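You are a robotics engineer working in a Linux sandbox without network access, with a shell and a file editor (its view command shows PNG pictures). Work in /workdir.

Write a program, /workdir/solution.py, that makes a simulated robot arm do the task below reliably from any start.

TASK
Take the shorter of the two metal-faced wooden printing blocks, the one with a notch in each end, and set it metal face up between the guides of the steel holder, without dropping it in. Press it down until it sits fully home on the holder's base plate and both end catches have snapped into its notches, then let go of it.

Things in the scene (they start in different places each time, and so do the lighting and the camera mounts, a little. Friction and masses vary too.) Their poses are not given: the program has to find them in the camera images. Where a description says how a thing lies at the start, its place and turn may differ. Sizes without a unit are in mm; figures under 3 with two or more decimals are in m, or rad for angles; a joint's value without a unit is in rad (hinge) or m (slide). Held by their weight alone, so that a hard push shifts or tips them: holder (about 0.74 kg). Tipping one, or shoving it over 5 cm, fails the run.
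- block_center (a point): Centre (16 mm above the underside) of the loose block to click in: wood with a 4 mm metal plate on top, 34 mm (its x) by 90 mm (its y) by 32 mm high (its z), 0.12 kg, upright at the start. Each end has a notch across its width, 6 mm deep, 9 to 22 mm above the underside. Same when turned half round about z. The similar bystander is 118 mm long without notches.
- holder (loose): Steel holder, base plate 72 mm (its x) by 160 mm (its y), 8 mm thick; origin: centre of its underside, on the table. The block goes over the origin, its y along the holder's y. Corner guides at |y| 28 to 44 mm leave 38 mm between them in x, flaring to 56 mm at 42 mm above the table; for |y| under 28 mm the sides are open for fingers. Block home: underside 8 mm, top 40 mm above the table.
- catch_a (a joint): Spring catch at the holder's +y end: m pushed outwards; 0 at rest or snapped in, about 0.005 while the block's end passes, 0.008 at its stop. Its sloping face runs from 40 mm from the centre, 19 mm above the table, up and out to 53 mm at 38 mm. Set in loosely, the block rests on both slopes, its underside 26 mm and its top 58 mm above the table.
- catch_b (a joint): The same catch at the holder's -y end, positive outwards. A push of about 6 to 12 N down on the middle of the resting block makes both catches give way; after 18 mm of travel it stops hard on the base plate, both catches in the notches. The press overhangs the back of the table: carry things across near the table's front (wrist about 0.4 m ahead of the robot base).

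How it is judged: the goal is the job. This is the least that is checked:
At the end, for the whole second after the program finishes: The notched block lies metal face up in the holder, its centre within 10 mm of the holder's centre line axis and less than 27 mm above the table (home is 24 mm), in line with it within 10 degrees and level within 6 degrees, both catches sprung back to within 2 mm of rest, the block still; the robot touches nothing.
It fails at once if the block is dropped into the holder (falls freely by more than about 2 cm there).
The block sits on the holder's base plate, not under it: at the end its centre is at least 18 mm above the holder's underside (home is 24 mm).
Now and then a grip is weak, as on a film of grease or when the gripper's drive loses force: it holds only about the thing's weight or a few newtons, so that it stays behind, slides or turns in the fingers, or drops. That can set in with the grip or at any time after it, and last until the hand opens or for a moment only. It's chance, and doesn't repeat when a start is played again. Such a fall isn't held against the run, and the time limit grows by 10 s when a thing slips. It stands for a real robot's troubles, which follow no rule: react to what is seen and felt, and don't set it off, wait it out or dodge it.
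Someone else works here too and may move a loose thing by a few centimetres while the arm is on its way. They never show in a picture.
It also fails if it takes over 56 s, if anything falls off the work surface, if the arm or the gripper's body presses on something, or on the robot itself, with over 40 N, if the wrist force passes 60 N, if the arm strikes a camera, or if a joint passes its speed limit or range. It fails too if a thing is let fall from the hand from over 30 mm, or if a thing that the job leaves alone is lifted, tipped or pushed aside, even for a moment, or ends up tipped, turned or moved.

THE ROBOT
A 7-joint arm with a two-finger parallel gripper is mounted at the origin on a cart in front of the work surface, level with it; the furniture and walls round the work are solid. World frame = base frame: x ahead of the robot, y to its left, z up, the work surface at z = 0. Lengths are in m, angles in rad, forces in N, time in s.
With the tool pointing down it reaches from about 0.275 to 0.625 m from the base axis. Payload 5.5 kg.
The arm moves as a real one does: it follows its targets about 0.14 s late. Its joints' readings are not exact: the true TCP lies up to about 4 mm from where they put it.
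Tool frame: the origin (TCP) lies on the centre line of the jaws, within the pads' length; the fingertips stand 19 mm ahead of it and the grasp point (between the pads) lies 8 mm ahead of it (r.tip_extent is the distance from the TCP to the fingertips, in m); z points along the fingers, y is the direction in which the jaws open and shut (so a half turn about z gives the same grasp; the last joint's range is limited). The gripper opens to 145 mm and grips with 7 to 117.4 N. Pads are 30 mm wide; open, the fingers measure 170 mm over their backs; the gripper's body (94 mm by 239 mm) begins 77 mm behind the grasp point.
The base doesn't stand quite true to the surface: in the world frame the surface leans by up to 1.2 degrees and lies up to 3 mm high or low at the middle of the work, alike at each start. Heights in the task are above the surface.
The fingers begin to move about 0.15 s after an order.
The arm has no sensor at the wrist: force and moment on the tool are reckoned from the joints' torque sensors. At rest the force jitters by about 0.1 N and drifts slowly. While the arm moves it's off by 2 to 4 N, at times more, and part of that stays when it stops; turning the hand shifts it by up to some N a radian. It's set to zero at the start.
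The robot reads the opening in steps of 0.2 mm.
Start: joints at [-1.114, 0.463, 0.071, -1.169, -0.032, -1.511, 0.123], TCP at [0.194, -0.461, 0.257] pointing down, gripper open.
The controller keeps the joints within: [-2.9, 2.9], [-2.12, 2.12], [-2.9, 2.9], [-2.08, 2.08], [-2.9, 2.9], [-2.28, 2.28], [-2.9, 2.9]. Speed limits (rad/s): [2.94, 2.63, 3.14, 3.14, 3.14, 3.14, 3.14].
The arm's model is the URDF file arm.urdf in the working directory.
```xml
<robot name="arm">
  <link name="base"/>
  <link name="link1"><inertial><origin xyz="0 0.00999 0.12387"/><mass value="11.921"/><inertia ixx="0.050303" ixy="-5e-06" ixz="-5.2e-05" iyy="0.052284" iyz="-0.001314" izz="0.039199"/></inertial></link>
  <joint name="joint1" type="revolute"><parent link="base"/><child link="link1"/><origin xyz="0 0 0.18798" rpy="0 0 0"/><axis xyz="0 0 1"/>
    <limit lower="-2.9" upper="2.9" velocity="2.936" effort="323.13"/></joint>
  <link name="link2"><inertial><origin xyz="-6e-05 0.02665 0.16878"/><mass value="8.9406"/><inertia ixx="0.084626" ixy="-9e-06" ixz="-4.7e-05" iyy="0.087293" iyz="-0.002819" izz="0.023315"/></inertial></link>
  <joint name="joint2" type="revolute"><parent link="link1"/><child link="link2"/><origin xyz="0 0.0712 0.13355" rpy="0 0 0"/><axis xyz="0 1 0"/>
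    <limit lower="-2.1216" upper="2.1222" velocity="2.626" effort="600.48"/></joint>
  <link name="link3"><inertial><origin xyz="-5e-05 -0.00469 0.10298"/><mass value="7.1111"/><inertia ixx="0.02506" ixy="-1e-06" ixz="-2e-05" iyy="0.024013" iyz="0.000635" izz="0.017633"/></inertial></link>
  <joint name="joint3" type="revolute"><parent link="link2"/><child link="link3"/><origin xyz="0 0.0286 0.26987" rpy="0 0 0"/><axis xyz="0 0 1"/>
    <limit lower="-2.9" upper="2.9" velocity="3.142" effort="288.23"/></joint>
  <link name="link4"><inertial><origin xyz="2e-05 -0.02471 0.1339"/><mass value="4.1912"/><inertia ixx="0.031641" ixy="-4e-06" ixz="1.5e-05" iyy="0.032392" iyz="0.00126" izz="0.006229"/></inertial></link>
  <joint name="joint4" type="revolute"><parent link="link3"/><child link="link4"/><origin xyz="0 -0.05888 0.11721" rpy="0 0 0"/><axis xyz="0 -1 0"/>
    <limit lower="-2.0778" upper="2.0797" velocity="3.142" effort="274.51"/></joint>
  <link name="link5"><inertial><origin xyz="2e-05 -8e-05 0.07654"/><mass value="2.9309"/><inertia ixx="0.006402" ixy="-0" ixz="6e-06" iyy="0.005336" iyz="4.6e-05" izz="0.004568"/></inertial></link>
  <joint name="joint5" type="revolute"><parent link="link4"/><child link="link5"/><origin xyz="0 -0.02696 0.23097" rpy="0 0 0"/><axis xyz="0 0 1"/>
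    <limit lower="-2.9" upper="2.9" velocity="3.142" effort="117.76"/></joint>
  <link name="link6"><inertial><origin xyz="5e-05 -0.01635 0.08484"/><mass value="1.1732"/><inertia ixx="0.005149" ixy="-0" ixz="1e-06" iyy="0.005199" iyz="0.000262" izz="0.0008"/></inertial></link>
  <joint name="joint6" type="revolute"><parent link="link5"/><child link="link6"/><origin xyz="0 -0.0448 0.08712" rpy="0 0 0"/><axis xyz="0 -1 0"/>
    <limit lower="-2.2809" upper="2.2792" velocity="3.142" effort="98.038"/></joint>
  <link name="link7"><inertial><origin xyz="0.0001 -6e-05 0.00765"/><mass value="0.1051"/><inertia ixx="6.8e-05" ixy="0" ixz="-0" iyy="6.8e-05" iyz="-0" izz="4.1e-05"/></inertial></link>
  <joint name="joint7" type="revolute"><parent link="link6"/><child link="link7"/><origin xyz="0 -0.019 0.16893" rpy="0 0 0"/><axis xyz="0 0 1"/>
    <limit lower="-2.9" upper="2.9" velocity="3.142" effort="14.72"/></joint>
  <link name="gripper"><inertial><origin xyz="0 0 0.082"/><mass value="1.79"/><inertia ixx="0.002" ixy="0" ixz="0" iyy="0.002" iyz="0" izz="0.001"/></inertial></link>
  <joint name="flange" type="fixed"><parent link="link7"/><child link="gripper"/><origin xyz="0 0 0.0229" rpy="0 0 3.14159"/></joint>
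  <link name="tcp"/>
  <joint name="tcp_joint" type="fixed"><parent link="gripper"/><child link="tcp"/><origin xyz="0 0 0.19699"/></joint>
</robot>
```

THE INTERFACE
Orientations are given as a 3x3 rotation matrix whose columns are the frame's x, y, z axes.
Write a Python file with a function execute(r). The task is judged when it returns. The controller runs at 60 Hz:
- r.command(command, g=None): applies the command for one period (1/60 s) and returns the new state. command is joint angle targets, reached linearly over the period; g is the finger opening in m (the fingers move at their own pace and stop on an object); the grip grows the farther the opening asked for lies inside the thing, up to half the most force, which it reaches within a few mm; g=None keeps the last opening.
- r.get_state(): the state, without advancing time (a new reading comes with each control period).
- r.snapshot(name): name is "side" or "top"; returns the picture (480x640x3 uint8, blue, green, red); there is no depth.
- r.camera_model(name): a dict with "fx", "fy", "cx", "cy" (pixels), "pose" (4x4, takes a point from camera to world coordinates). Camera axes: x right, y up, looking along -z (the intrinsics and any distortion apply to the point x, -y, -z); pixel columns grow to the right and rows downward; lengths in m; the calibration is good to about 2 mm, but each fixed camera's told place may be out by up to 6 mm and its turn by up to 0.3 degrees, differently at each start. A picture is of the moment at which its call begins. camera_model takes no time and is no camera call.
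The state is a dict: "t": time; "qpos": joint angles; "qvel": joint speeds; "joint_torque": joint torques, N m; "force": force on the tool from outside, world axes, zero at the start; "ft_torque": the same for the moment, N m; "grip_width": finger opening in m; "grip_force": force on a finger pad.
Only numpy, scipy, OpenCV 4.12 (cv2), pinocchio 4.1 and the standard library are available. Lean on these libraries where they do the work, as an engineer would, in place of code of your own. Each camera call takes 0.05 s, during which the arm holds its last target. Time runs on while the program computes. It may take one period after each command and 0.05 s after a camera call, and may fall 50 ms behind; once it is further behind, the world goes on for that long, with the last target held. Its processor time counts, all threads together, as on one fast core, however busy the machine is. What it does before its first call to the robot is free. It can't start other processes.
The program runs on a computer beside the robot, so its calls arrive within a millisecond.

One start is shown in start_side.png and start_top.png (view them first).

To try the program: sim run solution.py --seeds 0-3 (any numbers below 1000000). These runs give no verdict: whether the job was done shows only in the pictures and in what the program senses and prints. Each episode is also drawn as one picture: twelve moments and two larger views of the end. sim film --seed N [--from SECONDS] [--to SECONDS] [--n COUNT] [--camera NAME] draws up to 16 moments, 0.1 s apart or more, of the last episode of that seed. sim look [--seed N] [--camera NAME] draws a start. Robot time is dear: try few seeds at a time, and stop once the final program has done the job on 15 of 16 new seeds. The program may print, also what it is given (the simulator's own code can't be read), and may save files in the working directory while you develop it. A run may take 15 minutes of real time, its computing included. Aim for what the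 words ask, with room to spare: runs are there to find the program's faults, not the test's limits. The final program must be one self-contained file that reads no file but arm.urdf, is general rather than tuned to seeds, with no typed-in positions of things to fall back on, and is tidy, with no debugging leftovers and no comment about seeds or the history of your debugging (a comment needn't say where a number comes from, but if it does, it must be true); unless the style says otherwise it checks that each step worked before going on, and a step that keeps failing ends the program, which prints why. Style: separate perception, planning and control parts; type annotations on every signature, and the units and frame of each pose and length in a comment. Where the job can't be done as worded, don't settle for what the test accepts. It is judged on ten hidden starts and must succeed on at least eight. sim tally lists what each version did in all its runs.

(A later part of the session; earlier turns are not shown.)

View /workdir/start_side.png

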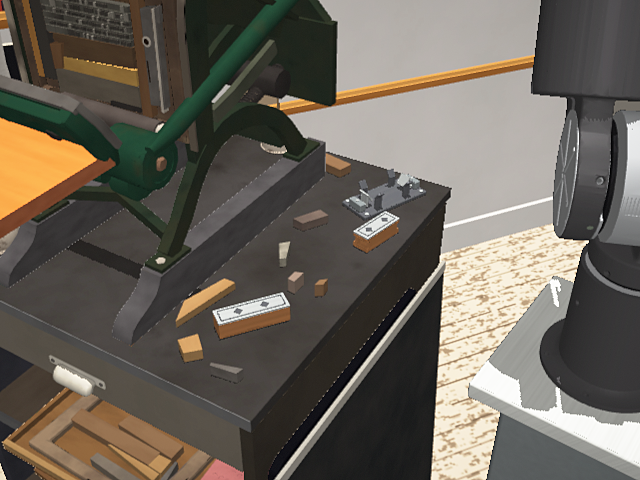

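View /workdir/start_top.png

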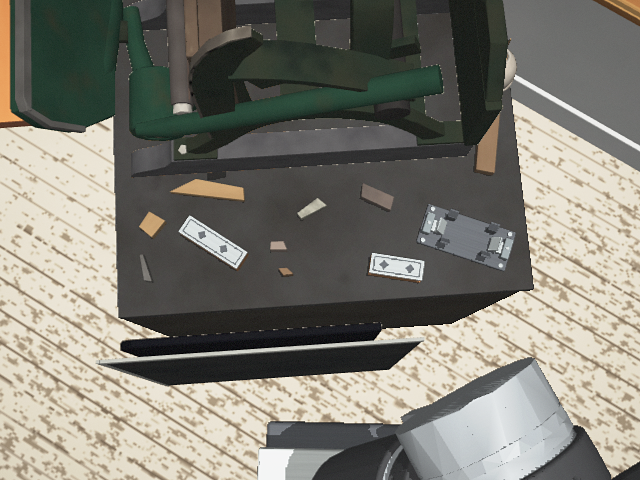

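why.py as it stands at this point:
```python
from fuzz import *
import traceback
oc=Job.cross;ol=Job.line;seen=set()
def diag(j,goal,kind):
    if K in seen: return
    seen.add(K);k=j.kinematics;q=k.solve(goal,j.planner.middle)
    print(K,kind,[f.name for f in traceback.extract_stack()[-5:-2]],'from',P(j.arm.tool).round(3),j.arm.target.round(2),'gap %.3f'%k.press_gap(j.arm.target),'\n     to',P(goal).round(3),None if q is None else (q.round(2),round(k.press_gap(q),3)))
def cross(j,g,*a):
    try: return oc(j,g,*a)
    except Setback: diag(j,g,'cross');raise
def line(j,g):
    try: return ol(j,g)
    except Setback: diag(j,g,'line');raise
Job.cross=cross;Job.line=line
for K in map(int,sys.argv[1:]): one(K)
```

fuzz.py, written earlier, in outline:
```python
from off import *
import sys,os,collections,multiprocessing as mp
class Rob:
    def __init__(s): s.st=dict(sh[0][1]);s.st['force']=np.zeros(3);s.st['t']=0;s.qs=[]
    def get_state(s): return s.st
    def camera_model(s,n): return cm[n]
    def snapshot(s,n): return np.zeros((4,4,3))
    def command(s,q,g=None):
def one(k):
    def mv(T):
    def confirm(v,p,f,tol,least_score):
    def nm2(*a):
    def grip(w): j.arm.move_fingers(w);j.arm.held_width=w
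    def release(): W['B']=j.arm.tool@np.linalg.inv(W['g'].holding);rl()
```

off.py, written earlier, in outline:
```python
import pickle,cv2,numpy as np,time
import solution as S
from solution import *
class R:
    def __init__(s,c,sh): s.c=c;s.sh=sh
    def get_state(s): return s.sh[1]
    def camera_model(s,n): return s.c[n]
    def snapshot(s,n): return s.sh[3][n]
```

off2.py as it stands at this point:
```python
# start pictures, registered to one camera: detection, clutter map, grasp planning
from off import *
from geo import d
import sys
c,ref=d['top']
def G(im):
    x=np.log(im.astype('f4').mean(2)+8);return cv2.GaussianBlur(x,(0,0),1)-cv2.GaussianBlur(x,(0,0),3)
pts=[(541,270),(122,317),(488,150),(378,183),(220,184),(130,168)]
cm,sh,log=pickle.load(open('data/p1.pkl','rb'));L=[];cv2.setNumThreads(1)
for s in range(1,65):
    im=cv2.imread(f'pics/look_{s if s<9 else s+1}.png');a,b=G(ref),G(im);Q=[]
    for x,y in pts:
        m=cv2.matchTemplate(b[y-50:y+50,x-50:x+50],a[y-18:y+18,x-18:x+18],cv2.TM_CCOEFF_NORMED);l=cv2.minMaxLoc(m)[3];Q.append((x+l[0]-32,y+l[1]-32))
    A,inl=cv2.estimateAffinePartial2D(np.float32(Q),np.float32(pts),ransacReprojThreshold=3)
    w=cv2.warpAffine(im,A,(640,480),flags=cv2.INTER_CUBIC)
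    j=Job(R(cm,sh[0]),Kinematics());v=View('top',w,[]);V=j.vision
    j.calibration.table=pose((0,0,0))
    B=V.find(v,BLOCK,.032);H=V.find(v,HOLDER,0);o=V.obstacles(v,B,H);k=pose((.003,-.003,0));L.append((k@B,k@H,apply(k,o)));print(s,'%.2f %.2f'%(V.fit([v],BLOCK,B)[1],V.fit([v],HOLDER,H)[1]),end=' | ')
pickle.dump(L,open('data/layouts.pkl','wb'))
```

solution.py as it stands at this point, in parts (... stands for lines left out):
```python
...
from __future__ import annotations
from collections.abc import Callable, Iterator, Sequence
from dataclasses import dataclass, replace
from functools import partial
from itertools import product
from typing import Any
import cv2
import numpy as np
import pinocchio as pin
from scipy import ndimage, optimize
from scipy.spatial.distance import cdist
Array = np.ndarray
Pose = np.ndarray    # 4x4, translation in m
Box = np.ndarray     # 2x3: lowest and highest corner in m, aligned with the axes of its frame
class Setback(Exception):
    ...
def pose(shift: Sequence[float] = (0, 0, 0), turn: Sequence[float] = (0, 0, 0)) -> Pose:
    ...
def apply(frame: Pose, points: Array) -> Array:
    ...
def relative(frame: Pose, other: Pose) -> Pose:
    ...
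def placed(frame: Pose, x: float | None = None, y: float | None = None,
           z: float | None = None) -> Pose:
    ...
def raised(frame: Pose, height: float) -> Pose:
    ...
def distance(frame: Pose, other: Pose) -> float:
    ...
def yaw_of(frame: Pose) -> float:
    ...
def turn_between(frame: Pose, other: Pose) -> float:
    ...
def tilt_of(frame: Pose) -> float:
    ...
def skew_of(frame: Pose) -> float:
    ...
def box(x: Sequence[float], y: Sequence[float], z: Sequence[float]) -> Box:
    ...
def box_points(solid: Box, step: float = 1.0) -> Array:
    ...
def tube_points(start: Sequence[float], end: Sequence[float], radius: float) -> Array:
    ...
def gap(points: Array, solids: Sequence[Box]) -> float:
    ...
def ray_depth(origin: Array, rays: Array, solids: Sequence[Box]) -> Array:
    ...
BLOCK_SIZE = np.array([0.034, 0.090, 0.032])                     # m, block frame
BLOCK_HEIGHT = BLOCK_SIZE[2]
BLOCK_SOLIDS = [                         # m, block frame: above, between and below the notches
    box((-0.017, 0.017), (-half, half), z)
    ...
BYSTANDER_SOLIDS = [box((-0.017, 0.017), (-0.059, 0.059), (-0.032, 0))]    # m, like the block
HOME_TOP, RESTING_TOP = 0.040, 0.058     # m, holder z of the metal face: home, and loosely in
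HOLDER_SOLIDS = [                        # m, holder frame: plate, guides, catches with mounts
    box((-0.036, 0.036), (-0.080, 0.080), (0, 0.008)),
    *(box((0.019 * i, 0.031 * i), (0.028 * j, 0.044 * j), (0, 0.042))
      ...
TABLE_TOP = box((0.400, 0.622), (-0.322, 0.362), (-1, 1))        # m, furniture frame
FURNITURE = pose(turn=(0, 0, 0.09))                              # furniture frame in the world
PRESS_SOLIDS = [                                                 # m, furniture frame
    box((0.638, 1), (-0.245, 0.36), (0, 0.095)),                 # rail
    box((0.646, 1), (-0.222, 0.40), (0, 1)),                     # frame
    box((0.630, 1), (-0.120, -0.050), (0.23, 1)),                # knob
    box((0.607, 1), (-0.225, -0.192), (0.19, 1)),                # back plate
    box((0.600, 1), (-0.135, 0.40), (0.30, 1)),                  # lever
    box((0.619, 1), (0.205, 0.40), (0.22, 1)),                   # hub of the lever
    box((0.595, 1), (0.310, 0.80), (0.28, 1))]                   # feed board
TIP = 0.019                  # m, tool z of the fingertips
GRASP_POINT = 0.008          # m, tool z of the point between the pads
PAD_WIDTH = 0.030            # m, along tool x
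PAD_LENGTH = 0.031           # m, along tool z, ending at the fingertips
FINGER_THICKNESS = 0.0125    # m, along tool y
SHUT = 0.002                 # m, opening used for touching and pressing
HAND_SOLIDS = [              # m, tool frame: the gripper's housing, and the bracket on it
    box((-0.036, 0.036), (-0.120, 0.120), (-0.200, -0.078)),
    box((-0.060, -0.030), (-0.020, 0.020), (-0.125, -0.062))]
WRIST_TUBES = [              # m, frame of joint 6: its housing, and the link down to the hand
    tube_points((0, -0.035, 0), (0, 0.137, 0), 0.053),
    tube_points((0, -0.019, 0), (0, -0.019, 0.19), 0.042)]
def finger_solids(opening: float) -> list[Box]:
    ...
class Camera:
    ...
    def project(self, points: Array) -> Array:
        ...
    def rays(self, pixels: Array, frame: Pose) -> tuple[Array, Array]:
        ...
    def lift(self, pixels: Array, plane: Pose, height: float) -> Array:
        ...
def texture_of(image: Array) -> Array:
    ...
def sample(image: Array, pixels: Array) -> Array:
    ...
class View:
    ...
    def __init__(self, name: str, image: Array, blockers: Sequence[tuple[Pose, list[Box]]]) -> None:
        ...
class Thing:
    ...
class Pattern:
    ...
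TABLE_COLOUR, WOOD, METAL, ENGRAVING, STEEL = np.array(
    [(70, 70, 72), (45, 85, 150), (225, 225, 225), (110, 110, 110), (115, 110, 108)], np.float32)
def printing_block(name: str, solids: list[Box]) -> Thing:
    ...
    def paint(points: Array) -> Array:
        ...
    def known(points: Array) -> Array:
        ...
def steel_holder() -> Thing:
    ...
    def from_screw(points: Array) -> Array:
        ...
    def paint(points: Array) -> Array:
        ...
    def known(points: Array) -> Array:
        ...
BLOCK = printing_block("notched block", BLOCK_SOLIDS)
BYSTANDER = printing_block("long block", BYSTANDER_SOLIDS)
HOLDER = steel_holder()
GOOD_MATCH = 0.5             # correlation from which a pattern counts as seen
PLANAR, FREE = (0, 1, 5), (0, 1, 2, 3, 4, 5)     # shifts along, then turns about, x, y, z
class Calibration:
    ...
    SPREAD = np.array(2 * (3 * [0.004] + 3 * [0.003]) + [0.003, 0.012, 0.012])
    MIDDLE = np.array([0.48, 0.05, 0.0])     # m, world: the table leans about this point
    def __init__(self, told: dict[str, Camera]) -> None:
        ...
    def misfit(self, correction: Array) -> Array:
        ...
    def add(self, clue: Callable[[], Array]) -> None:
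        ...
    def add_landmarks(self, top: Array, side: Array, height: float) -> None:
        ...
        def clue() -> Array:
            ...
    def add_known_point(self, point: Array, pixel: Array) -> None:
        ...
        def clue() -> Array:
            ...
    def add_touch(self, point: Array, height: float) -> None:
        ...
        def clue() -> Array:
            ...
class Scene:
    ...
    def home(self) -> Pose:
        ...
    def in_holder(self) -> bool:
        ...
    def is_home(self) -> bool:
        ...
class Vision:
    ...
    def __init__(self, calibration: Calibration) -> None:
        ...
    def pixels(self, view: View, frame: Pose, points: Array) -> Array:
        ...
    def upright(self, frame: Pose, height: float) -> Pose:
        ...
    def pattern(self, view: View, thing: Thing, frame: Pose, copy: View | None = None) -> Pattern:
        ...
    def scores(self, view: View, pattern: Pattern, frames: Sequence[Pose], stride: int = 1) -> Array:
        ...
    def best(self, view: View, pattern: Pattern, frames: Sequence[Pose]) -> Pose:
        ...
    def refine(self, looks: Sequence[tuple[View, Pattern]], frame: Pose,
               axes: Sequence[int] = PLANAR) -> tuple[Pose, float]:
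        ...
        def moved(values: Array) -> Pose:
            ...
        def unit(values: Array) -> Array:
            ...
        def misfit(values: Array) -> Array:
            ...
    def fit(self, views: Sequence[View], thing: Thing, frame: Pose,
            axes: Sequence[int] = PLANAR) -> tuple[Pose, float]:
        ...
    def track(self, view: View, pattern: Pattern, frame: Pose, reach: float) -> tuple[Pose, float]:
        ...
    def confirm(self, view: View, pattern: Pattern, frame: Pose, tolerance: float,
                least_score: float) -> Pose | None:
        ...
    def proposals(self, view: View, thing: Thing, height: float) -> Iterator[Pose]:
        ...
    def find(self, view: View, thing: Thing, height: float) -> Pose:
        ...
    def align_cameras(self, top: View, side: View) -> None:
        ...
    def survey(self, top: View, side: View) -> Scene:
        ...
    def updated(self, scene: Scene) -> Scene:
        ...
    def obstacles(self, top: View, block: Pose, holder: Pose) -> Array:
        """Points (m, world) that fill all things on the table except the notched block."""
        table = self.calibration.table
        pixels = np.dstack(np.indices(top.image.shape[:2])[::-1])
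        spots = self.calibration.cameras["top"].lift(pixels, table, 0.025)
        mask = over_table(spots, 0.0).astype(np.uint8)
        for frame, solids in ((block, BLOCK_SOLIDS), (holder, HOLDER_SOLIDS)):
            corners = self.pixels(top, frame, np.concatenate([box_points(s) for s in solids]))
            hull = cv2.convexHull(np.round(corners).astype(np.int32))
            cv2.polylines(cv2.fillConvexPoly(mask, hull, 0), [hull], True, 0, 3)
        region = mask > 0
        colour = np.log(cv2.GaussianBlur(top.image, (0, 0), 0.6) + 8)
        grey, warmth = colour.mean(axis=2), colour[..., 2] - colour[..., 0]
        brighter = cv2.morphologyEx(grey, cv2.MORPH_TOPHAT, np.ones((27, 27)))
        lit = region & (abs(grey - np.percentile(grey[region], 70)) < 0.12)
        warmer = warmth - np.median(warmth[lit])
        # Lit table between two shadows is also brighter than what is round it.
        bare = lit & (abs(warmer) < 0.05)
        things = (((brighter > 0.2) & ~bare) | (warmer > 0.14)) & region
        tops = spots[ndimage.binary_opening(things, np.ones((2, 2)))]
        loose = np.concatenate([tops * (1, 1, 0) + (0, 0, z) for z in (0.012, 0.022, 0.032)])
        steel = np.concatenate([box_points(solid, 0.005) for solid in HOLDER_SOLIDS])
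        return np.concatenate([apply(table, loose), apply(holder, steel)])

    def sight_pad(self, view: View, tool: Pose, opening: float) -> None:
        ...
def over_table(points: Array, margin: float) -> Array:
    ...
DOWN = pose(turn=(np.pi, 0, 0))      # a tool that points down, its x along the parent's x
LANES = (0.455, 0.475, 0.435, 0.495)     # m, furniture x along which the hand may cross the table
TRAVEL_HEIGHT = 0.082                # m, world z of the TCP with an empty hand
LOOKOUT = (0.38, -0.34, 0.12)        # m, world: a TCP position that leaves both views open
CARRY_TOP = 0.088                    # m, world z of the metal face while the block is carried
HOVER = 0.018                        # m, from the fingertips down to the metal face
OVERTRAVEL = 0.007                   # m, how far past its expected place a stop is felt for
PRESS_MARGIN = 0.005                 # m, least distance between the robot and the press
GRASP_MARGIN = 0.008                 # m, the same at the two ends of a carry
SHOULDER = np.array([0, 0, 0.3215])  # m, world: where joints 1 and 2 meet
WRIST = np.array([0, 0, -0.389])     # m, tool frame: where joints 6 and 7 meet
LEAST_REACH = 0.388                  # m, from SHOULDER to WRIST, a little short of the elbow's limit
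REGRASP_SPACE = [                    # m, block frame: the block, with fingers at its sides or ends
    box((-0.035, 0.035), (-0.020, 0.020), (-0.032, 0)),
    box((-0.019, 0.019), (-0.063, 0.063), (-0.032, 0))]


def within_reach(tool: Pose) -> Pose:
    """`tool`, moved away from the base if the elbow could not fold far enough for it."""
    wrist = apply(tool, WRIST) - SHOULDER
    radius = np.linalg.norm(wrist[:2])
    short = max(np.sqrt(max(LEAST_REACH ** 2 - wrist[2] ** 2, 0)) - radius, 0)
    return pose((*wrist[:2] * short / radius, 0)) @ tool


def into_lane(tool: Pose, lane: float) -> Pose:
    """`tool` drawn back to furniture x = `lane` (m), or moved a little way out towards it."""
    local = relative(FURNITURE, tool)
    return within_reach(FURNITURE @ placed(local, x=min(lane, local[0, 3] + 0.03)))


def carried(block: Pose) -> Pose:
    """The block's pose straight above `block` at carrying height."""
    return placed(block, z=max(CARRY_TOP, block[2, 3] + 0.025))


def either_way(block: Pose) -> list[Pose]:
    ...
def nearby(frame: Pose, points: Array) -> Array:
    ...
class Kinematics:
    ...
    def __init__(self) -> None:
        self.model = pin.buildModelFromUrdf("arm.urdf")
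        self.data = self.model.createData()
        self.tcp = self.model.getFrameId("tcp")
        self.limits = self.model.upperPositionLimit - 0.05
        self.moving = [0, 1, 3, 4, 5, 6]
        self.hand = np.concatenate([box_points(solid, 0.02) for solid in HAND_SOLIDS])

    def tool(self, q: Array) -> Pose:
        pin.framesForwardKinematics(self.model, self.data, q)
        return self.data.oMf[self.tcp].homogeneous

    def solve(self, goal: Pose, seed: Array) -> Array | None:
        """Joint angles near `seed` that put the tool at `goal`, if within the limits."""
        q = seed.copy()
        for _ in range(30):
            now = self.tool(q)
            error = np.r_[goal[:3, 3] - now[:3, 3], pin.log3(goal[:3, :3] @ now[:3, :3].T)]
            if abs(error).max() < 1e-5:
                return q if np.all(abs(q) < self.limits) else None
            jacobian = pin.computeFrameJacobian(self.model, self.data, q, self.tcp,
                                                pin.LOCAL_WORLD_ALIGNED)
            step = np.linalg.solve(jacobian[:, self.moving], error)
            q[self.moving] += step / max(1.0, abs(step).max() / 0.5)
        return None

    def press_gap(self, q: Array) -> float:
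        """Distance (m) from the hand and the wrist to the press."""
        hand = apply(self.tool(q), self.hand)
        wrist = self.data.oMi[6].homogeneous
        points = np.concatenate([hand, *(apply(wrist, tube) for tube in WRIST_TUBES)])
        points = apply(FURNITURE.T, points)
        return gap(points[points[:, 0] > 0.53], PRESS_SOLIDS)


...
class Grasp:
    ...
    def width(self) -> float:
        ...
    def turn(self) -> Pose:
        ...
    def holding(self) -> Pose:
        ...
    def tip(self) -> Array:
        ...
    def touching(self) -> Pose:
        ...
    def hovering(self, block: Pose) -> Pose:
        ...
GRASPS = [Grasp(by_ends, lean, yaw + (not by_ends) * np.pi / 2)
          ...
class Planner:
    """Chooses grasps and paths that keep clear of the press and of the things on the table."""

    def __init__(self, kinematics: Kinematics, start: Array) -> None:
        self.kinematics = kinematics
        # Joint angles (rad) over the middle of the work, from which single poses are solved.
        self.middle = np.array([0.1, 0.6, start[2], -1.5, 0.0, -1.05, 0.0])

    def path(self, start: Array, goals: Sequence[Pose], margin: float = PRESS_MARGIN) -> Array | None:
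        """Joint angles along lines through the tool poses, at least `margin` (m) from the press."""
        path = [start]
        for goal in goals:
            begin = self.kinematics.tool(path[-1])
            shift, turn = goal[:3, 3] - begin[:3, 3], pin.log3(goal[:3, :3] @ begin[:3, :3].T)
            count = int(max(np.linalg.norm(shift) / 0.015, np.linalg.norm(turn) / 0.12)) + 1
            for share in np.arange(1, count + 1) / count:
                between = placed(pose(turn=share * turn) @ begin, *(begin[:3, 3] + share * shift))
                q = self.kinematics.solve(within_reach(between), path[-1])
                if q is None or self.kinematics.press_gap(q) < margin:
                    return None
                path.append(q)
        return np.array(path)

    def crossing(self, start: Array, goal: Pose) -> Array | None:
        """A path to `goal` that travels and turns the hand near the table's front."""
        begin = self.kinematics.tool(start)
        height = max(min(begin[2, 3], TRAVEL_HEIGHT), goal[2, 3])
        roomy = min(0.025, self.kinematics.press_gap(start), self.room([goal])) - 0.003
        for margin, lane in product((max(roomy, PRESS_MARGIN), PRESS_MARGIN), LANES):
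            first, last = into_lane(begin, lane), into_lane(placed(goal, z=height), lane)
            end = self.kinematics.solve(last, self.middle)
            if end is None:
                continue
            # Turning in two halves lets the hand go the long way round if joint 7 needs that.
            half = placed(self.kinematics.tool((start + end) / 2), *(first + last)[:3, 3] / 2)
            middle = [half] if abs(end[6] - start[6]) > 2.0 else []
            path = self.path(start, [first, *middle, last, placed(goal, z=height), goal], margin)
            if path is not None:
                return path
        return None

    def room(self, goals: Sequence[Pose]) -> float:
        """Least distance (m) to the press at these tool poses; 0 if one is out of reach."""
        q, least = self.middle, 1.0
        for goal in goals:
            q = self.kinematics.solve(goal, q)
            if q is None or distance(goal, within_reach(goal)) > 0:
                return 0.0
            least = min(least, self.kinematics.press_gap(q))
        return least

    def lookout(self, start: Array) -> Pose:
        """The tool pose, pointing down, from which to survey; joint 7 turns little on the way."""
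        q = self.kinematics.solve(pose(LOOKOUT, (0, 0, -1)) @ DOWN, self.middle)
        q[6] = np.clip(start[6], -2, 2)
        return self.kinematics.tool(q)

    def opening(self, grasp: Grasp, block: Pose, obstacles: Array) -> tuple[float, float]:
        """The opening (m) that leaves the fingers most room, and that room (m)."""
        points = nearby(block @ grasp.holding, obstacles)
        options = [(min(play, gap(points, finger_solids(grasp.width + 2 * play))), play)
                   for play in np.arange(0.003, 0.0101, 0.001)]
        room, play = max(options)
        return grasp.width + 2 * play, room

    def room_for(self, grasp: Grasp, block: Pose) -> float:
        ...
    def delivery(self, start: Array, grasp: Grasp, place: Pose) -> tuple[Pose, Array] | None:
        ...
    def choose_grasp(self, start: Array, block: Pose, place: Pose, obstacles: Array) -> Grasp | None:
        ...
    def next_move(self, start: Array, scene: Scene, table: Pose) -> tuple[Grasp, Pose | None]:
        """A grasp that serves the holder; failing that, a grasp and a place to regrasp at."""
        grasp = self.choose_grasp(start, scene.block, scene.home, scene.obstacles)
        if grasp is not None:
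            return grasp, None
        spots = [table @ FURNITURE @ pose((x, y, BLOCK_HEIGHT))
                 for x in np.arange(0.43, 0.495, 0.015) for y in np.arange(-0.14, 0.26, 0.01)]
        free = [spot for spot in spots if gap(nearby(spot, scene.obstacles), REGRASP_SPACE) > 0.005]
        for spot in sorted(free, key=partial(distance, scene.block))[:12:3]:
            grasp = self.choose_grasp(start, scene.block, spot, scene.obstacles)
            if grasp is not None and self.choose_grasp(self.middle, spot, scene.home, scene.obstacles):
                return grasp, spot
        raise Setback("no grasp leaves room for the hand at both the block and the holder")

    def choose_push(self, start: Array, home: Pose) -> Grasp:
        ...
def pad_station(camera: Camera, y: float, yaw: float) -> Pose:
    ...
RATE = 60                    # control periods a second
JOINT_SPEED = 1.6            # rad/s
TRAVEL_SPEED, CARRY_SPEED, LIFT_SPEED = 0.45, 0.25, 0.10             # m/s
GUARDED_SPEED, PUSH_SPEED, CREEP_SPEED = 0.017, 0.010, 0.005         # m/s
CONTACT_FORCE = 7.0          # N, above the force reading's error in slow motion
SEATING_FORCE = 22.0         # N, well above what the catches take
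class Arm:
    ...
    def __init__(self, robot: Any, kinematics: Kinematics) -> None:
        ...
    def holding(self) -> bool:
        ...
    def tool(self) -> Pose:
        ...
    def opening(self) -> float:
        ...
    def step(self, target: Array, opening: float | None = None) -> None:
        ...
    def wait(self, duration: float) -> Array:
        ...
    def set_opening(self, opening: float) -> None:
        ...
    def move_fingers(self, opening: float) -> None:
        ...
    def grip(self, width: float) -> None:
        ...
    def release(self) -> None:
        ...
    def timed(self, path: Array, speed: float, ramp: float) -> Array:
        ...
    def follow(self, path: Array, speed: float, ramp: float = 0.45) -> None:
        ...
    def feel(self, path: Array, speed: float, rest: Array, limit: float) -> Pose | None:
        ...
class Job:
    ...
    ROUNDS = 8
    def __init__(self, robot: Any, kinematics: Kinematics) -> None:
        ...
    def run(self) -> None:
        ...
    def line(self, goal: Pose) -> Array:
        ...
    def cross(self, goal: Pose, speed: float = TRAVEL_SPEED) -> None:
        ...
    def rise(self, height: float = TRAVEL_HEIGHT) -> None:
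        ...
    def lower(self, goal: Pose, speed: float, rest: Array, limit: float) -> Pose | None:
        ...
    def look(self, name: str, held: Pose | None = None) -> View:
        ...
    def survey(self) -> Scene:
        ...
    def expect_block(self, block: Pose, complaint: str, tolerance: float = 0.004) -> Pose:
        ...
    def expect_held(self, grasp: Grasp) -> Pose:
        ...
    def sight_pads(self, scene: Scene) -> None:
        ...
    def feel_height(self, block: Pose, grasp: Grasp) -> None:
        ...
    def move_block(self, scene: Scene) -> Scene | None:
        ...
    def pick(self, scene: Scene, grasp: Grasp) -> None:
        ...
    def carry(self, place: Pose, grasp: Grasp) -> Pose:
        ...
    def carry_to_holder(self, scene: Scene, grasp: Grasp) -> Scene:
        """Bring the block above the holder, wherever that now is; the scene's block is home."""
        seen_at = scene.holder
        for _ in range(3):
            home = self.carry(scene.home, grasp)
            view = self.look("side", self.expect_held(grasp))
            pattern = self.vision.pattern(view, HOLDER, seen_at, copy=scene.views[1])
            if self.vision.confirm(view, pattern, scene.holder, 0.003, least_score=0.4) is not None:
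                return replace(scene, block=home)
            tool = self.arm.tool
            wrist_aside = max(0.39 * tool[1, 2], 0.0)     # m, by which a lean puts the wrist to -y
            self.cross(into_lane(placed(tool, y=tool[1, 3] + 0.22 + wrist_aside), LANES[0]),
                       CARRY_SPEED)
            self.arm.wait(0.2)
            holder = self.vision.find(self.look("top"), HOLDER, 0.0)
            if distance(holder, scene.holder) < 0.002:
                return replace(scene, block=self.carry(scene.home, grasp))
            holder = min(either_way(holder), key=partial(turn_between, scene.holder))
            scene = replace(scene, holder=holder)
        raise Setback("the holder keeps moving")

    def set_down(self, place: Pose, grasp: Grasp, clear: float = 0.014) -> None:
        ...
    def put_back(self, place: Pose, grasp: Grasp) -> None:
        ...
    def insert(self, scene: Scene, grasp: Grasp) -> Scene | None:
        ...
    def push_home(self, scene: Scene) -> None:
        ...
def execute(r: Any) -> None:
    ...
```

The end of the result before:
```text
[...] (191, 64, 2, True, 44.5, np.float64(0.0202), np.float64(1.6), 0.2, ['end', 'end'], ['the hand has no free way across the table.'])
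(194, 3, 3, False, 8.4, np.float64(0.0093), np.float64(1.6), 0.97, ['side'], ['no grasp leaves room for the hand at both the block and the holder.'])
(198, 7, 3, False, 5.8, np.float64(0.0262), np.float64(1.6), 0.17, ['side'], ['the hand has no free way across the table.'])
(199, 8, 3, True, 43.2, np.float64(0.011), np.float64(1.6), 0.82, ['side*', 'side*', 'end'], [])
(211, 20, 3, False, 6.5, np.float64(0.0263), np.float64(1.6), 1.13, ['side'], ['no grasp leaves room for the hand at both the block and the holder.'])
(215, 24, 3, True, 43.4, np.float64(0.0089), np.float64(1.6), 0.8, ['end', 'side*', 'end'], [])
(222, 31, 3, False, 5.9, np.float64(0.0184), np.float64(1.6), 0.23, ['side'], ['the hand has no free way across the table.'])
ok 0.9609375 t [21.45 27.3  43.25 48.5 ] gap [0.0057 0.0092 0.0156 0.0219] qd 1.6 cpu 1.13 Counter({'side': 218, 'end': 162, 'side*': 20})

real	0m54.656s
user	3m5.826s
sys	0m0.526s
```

```bash
cd /workdir; export OMP_NUM_THREADS=1; python3 - <<'E'
s=open('solution.py').read()
def rep(a,b):
    global s
    assert a in s,a
    s=s.replace(a,b)
def cut(a,b,new):
    global s
    i=s.index(a);j=s.index(b,i) if b else len(s);s=s[:i]+new+s[j:]
cut("            # Turning in two halves","            path = self.path(start, [first","""            # Of the two ways round, take the one that joints 1 and 7 allow.
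            needed = (end[0] - start[0]) - (end[6] - start[6])
            turn = yaw_of(last @ np.linalg.inv(first))
            turn += 2 * np.pi * np.round((needed - turn) / (2 * np.pi))
            half = placed(pose(turn=(0, 0, turn / 2)) @ first, *(first + last)[:3, 3] / 2)
            middle = [half] if abs(turn) > 2.8 else []
""")
rep("np.clip(start[6], -2, 2)","np.clip(start[6], -1.2, 1.2)")
rep("distance(goal, within_reach(goal)) > 0:","distance(goal, within_reach(goal)) > 0.001:")
open('solution.py','w').write(s)
E
python3 why.py 70 94 133 137 140 141
cat > why2.py <<'E'
from fuzz import *
o_=Planner.next_move;done=set()
def nm(s,q,sc,t):
    try: return o_(s,q,sc,t)
    except Setback:
        if K not in done:
            done.add(K);print(K,P(sc.block).round(3),sorted([(round(s.room_for(g,sc.block),3),round(s.opening(g,sc.block,sc.obstacles)[1],3),g.by_ends,g.lean) for g in GRASPS],reverse=True)[:6:2],'free',sum(gap(nearby(sp,sc.obstacles),REGRASP_SPACE)>.005 for sp in [FURNITURE@pose((x,y,.032)) for x in np.arange(0.43, 0.495, 0.015) for y in np.arange(-0.14, 0.26, 0.01)]))
        raise
Planner.next_move=nm
for K in (66,93,127,188,194,211): one(K)
E
python3 why2.py | sed 's/np.float64//g'
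```

```text
94 cross ['one', 'run', 'survey'] from [  0.477   0.254   0.082 -21.036 152.498] [ 0.81  0.55  0.07 -1.92 -0.84 -0.68  1.91] gap 0.087 
     to [   0.38    -0.34     0.12  -103.096  180.   ] (array([-0.68,  0.58,  0.07, -1.43, -0.04, -1.14,  1.2 ]), np.float64(1.0))
133 cross ['run', 'move_block', 'carry_to_holder'] from [  0.561  -0.188   0.095  -5.871 166.249] [-0.31  0.6   0.07 -1.5  -0.01 -0.8  -0.15] gap 0.040 
     to [  0.455   0.022   0.095  -5.871 166.249] None
137 cross ['run', 'move_block', 'carry_to_holder'] from [  0.52   -0.168   0.095 -15.994 166.249] [-0.26  0.5   0.07 -1.7  -0.08 -0.7   0.13] gap 0.065 
     to [  0.453   0.046   0.095 -15.994 166.249] None
140 cross ['run', 'move_block', 'carry_to_holder'] from [  0.557  -0.146   0.095 -11.032 166.249] [-0.21  0.56  0.07 -1.59 -0.07 -0.75  0.08] gap 0.037 
     to [  0.451   0.065   0.095 -11.032 166.249] None
141 cross ['run', 'move_block', 'carry_to_holder'] from [   0.497   -0.197    0.095 -163.286  173.125] [-0.38  0.59  0.07 -1.5   0.04 -0.96  2.51] gap 0.056 
     to [   0.454    0.032    0.095 -163.286  173.125] None
93 [  0.567   0.095   0.032 -40.171   0.   ] [((0.0), (0.01), True, 0.24), ((0.0), (0.01), True, 0.12), ((0.0), (0.01), True, 0)] free 4
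127 [ 0.563  0.107  0.032 25.536  0.   ] [((0.003), (0.01), True, 0.24), (0.0, (0.01), True, 0.24), ((0.0), (0.01), True, 0)] free 12
188 [  0.542   0.107   0.031 -94.185   0.   ] [((0.054), (0.01), False, 0.28), ((0.026), (0.01), False, 0.14), ((0.0), (0.01), True, 0.24)] free 0
211 [  0.545   0.016   0.032 -43.638   0.   ] [((0.03), (0.0), False, 0.56), ((0.026), (0.0), False, 0.48), ((0.021), (0.0), False, 0.38)] free 46
```

```bash
cd /workdir; python3 - <<'E'
from off import *
k=Kinematics();q=np.array([-0.31,0.6,0.07,-1.5,-0.01,-0.8,-0.15]);T=k.tool(q);print(k.limits)
for y in np.linspace(0,1,6):
    G=placed(T,x=.561-.106*y,y=-.188+.21*y);k.limits+=9;q=k.solve(G,q);k.limits-=9;print(q,np.linalg.norm(apply(G,WRIST)-SHOULDER))
E
```

```text
[2.85   2.0722 2.85   2.0297 2.85   2.2292 2.85  ]
[-0.3063  0.5943  0.07   -1.5106 -0.0109 -0.795  -0.1454] 0.5228527115672434
[-0.2341  0.5207  0.07   -1.6467 -0.0324 -0.731  -0.0552] 0.4908679178124199
[-0.1509  0.4546  0.07   -1.7669 -0.0612 -0.6772  0.0522] 0.4614699854614406
[-0.0558  0.3958  0.07   -1.8722 -0.0982 -0.6337  0.1785] 0.4351834811043082
[ 0.0513  0.3451  0.07   -1.9626 -0.1431 -0.601   0.3239] 0.41260351061321004
[ 0.1699  0.3036  0.07   -2.0368 -0.1939 -0.5803  0.4857] 0.39436725487117574
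```

```bash
cd /workdir; export OMP_NUM_THREADS=1; python3 - <<'E'
s=open('solution.py').read()
def rep(a,b):
    global s
    assert a in s,a
    s=s.replace(a,b)
def cut(a,b,new):
    global s
    i=s.index(a);j=s.index(b,i) if b else len(s);s=s[:i]+new+s[j:]
cut("def within_reach","def into_lane","")
cut("SHOULDER = ","REGRASP_SPACE = ","ELBOW_FOLD = 2.0                     # rad, the most that plans ask of joint 4\n")
rep("within_reach(FURNITURE @ placed(local, x=min(lane, local[0, 3] + 0.03)))","FURNITURE @ placed(local, x=min(lane, local[0, 3] + 0.03))")
rep("self.model.upperPositionLimit - 0.05","self.model.upperPositionLimit - 0.03")
cut("    def solve(self","    def press_gap",'''    def solve(self, goal: Pose, seed: Array, bow: bool = False) -> Array | None:
        """Joint angles near `seed` that put the tool at `goal`, if within the limits.

        With `bow`, a goal too near the base for the elbow is moved straight outwards.
        """
        q = seed.copy()
        for _ in range(40):
            now = self.tool(q)
            error = np.r_[goal[:3, 3] - now[:3, 3], pin.log3(goal[:3, :3] @ now[:3, :3].T)]
            if abs(error).max() < 1e-5:
                excess = abs(q[3]) - ELBOW_FOLD
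                if not bow or excess < 0.005:
                    return q if np.all(abs(q) < self.limits) else None
                goal = pose(0.3 * excess * np.array([np.cos(q[0]), np.sin(q[0]), 0])) @ goal
                continue
            jacobian = pin.computeFrameJacobian(self.model, self.data, q, self.tcp,
                                                pin.LOCAL_WORLD_ALIGNED)
            step = np.linalg.solve(jacobian[:, self.moving], error)
            q[self.moving] += step / max(1.0, abs(step).max() / 0.5)
        return None

''')
rep('''goals: Sequence[Pose], margin: float = PRESS_MARGIN) -> Array | None:''','''goals: Sequence[Pose], margin: float = PRESS_MARGIN,
             bow: bool = False) -> Array | None:''')
rep("solve(within_reach(between), path[-1])","solve(between, path[-1], bow)")
rep("solve(last, self.middle)","solve(last, self.middle, bow=True)")
rep("            path = self.path(start, [first, *middle, last, placed(goal, z=height), goal], margin)","            goals = [first, *middle, last, placed(goal, z=height), goal]\n            path = self.path(start, goals, margin, bow=True)")
rep("distance(goal, within_reach(goal)) > 0.001:","abs(q[3]) > ELBOW_FOLD:")
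rep('''            if end is None:
                continue
            # Of''','''            if end is None:
                continue
            # Of''')
# the look-back at a moved holder keeps joint 7 as it is
rep('''            tool = self.arm.tool
            wrist_aside = max(0.39 * tool[1, 2], 0.0)     # m, by which a lean puts the wrist to -y
            self.cross(into_lane(placed(tool, y=tool[1, 3] + 0.22 + wrist_aside), LANES[0]),
                       CARRY_SPEED)
''','''            self.cross(beside(self.arm.tool), CARRY_SPEED)
''')
rep('''def carried(''','''def beside(tool: Pose) -> Pose:
    """`tool` swung to the left about the base, until the top camera sees what was under it."""
    wrist_aside = max(0.39 * tool[1, 2], 0.0)        # m, by which a lean puts the wrist to -y
    return into_lane(pose(turn=(0, 0, (0.22 + wrist_aside) / 0.5)) @ tool, LANES[0])


def carried(''')
rep("tops = spots[ndimage.binary_opening(things, np.ones((2, 2)))]","""labels, _ = ndimage.label(ndimage.binary_opening(things, np.ones((2, 2))))
        tops = spots[(labels > 0) & (np.bincount(labels.ravel())[labels] > 12)]""")
open('solution.py','w').write(s)
E
python3 off2.py >/dev/null; time python3 fuzz.py 4 | sed 's/np.float64//g'
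```

```text
(6, 7, 0, False, 6.1, (0.0262), (1.6), 0.71, [], ['no grasp leaves room for the hand at both the block and the holder.'])
(30, 31, 0, True, 40.8, (0.0178), (1.6), 0.83, ['side*', 'end'], [])
(66, 3, 1, False, 7.5, (0.0101), (1.6), 0.92, ['side'], ['no grasp leaves room for the hand at both the block and the holder.'])
(70, 7, 1, False, 6.1, (0.0262), (1.6), 0.74, [], ['no grasp leaves room for the hand at both the block and the holder.'])
(71, 8, 1, True, 43.8, (0.0109), (1.6), 0.88, ['side*', 'side*', 'end'], [])
(93, 30, 1, False, 7.1, (0.0201), (1.6), 0.65, ['side'], ['no grasp leaves room for the hand at both the block and the holder.'])
(94, 31, 1, True, 40.8, (0.0115), (1.6), 1.26, ['side*', 'side*', 'side'], [])
(112, 49, 1, True, 43.5, (0.0089), (1.6), 0.8, ['end', 'side*', 'end'], [])
(119, 56, 1, True, 43.7, (0.0089), (1.6), 0.81, ['side*', 'side*', 'end'], [])
(127, 64, 1, False, 8.4, (0.0176), (1.6), 0.8, ['end'], ['no grasp leaves room for the hand at both the block and the holder.'])
(132, 5, 2, True, 47.9, (0.0198), (1.6), 0.18, ['side', 'end'], ['this grasp has no room where the block is to go.'])
(134, 7, 2, False, 6.1, (0.0262), (1.6), 0.72, [], ['no grasp leaves room for the hand at both the block and the holder.'])
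(135, 8, 2, True, 42.7, (0.0109), (1.6), 0.78, ['side*', 'end'], [])
(139, 12, 2, True, 42.6, (0.0246), (1.6), 0.23, ['side', 'side'], ['the hand has no free way across the table.'])
(147, 20, 2, True, 39.5, (0.0248), (1.6), 0.19, ['side', 'side'], ['the hand has no free way across the table.'])
(157, 30, 2, True, 39.7, (0.0168), (1.6), 0.2, ['side', 'side'], ['the hand has no free way across the table.'])
(158, 31, 2, True, 44.8, (0.0155), (1.6), 0.89, ['side*', 'end'], [])
(163, 36, 2, True, 43.7, (0.0115), (1.6), 0.36, ['side', 'side'], ['the hand has no free way across the table.'])
(166, 39, 2, True, 38.7, (0.0255), (1.6), 0.22, ['side', 'side'], ['the hand has no free way across the table.'])
(172, 45, 2, True, 44.3, (0.0229), (1.6), 0.18, ['side', 'end'], ['this grasp has no room where the block is to go.'])
(173, 46, 2, True, 49.1, (0.0236), (1.6), 0.51, ['side', 'end'], ['the hand has no free way across the table.'])
(178, 51, 2, True, 45.2, (0.011), (1.6), 0.96, ['side*', 'side'], [])
(179, 52, 2, True, 43.7, (0.0248), (1.6), 0.21, ['side', 'side'], ['this grasp has no room where the block is to go.'])
(183, 56, 2, True, 43.1, (0.0089), (1.6), 0.75, ['side*', 'end'], [])
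(184, 57, 2, True, 45.8, (0.012), (1.6), 0.17, ['side', 'end'], ['this grasp has no room where the block is to go.'])
(185, 58, 2, True, 40.5, (0.0238), (1.6), 0.17, ['side', 'end'], ['the hand has no free way across the table.'])
(188, 61, 2, False, 26.6, (0.0113), (1.6), 0.39, ['side'], ['no grasp leaves room for the hand at both the block and the holder.', 'this grasp has no room where the block is to go.'])
(194, 3, 3, False, 7.5, (0.0101), (1.6), 0.94, ['side'], ['no grasp leaves room for the hand at both the block and the holder.'])
(198, 7, 3, False, 6.1, (0.0262), (1.6), 0.74, [], ['no grasp leaves room for the hand at both the block and the holder.'])
(199, 8, 3, True, 43.2, (0.011), (1.6), 0.78, ['side*', 'side*', 'end'], [])
(211, 20, 3, False, 6.7, (0.0263), (1.6), 1.05, ['side'], ['no grasp leaves room for the hand at both the block and the holder.'])
(215, 24, 3, True, 43.3, (0.0089), (1.6), 0.67, ['end', 'side*', 'end'], [])
ok 0.9609375 t [21.45  27.4   43.125 49.1  ] gap [0.0057 0.01   0.0153 0.0219] qd 1.6 cpu 1.26 Counter({'side': 226, 'end': 150, 'side*': 23})

real	0m58.479s
user	3m23.296s
sys	0m0.440s
```

```bash
cd /workdir; export OMP_NUM_THREADS=1; python3 - <<'E'
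s=open('solution.py').read()
def rep(a,b):
    global s
    assert a in s,a
    s=s.replace(a,b)
def cut(a,b,new):
    global s
    i=s.index(a);j=s.index(b,i) if b else len(s);s=s[:i]+new+s[j:]
cut("def beside(","def carried(","")
rep('''    def opening(self, grasp''','''    def stand_off(self, start: Array) -> Pose:
        """The tool moved to the left, until the top camera sees what was under it."""
        tool = self.kinematics.tool(start)
        wrist_aside = max(0.39 * tool[1, 2], 0.0)        # m, by which a lean puts the wrist to -y
        unwind = max(start[6] - 1.8, 0.0)                # rad, keeps joint 7 off its limit
        turned = placed(pose(turn=(0, 0, unwind)) @ tool, *tool[:3, 3] + (0, 0.22 + wrist_aside, 0))
        return into_lane(turned, LANES[0])

    def opening(self, grasp''')
rep("self.cross(beside(self.arm.tool), CARRY_SPEED)","self.cross(self.planner.stand_off(self.arm.target), CARRY_SPEED)")
cut("REGRASP_SPACE = [","\n\ndef into_lane",'''REGRASP_SPACE = [                    # m, block frame: the block, with fingers at its sides
    box((-0.035, 0.035), (-0.022, 0.022), (-0.032, 0)),
    box((-0.021, 0.021), (-0.050, 0.050), (-0.032, 0))]
''')
cut("        spots = [table @ FURNITURE","        raise Setback(\"no grasp","""        spots = [table @ FURNITURE @ pose((x, y, BLOCK_HEIGHT))
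                 for x in np.arange(0.43, 0.505, 0.012) for y in np.arange(-0.14, 0.30, 0.012)]
        free = [spot for spot in spots if gap(nearby(spot, scene.obstacles), REGRASP_SPACE) > 0.004]
        free.sort(key=partial(distance, scene.block))
        for spot in free[::max(len(free) // 8, 1)]:
            if self.choose_grasp(self.middle, spot, scene.home, scene.obstacles) is not None:
                grasp = self.choose_grasp(start, scene.block, spot, scene.obstacles)
                if grasp is not None and self.opening(grasp, spot, scene.obstacles)[1] > 0.004:
                    return grasp, spot
""")
open('solution.py','w').write(s)
E
python3 fuzz.py 4 | sed 's/np.float64//g' | grep -v "True.*\[\])"; sed -i 's/(66,93,127,188,194,211)/(6,66,188)/' why2.py; python3 why2.py| sed 's/np.float64//g'
```

```text
(66, 3, 1, False, 7.5, (0.0101), (1.6), 4.76, ['side'], ['no grasp leaves room for the hand at both the block and the holder.'])
(93, 30, 1, False, 7.1, (0.0201), (1.6), 4.28, ['side'], ['no grasp leaves room for the hand at both the block and the holder.'])
(127, 64, 1, False, 8.4, (0.0176), (1.6), 3.34, ['end'], ['no grasp leaves room for the hand at both the block and the holder.'])
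(132, 5, 2, True, 47.3, (0.0229), (1.6), 0.16, ['side', 'end'], ['this grasp has no room where the block is to go.'])
(172, 45, 2, True, 43.4, (0.0229), (1.6), 0.18, ['side', 'end'], ['this grasp has no room where the block is to go.'])
(179, 52, 2, True, 43.2, (0.0262), (1.6), 0.19, ['side', 'side'], ['this grasp has no room where the block is to go.'])
(183, 56, 2, True, 71.7, (0.009), (1.6), 1.05, ['side*', 'side', 'side*'], ['this grasp has no room where the block is to go.'])
(184, 57, 2, True, 45.2, (0.012), (1.6), 0.18, ['side', 'end'], ['this grasp has no room where the block is to go.'])
(188, 61, 2, True, 59.2, (0.008), (1.6), 0.87, ['side', 'side*', 'end'], ['this grasp has no room where the block is to go.'])
(194, 3, 3, False, 7.5, (0.0101), (1.6), 4.84, ['side'], ['no grasp leaves room for the hand at both the block and the holder.'])
(211, 20, 3, False, 6.7, (0.0263), (1.6), 4.24, ['side'], ['no grasp leaves room for the hand at both the block and the holder.'])
ok 0.98046875 t [21.7   27.4   43.125 71.7  ] gap [0.0057 0.009  0.0147 0.0219] qd 1.6 cpu 4.84 Counter({'side': 224, 'end': 150, 'side*': 30})
66 [   0.562    0.095    0.032 -138.841    0.   ] [((0.0), (0.01), True, 0.24), ((0.0), (0.01), True, 0.12), ((0.0), (0.01), True, 0)] free 20
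```

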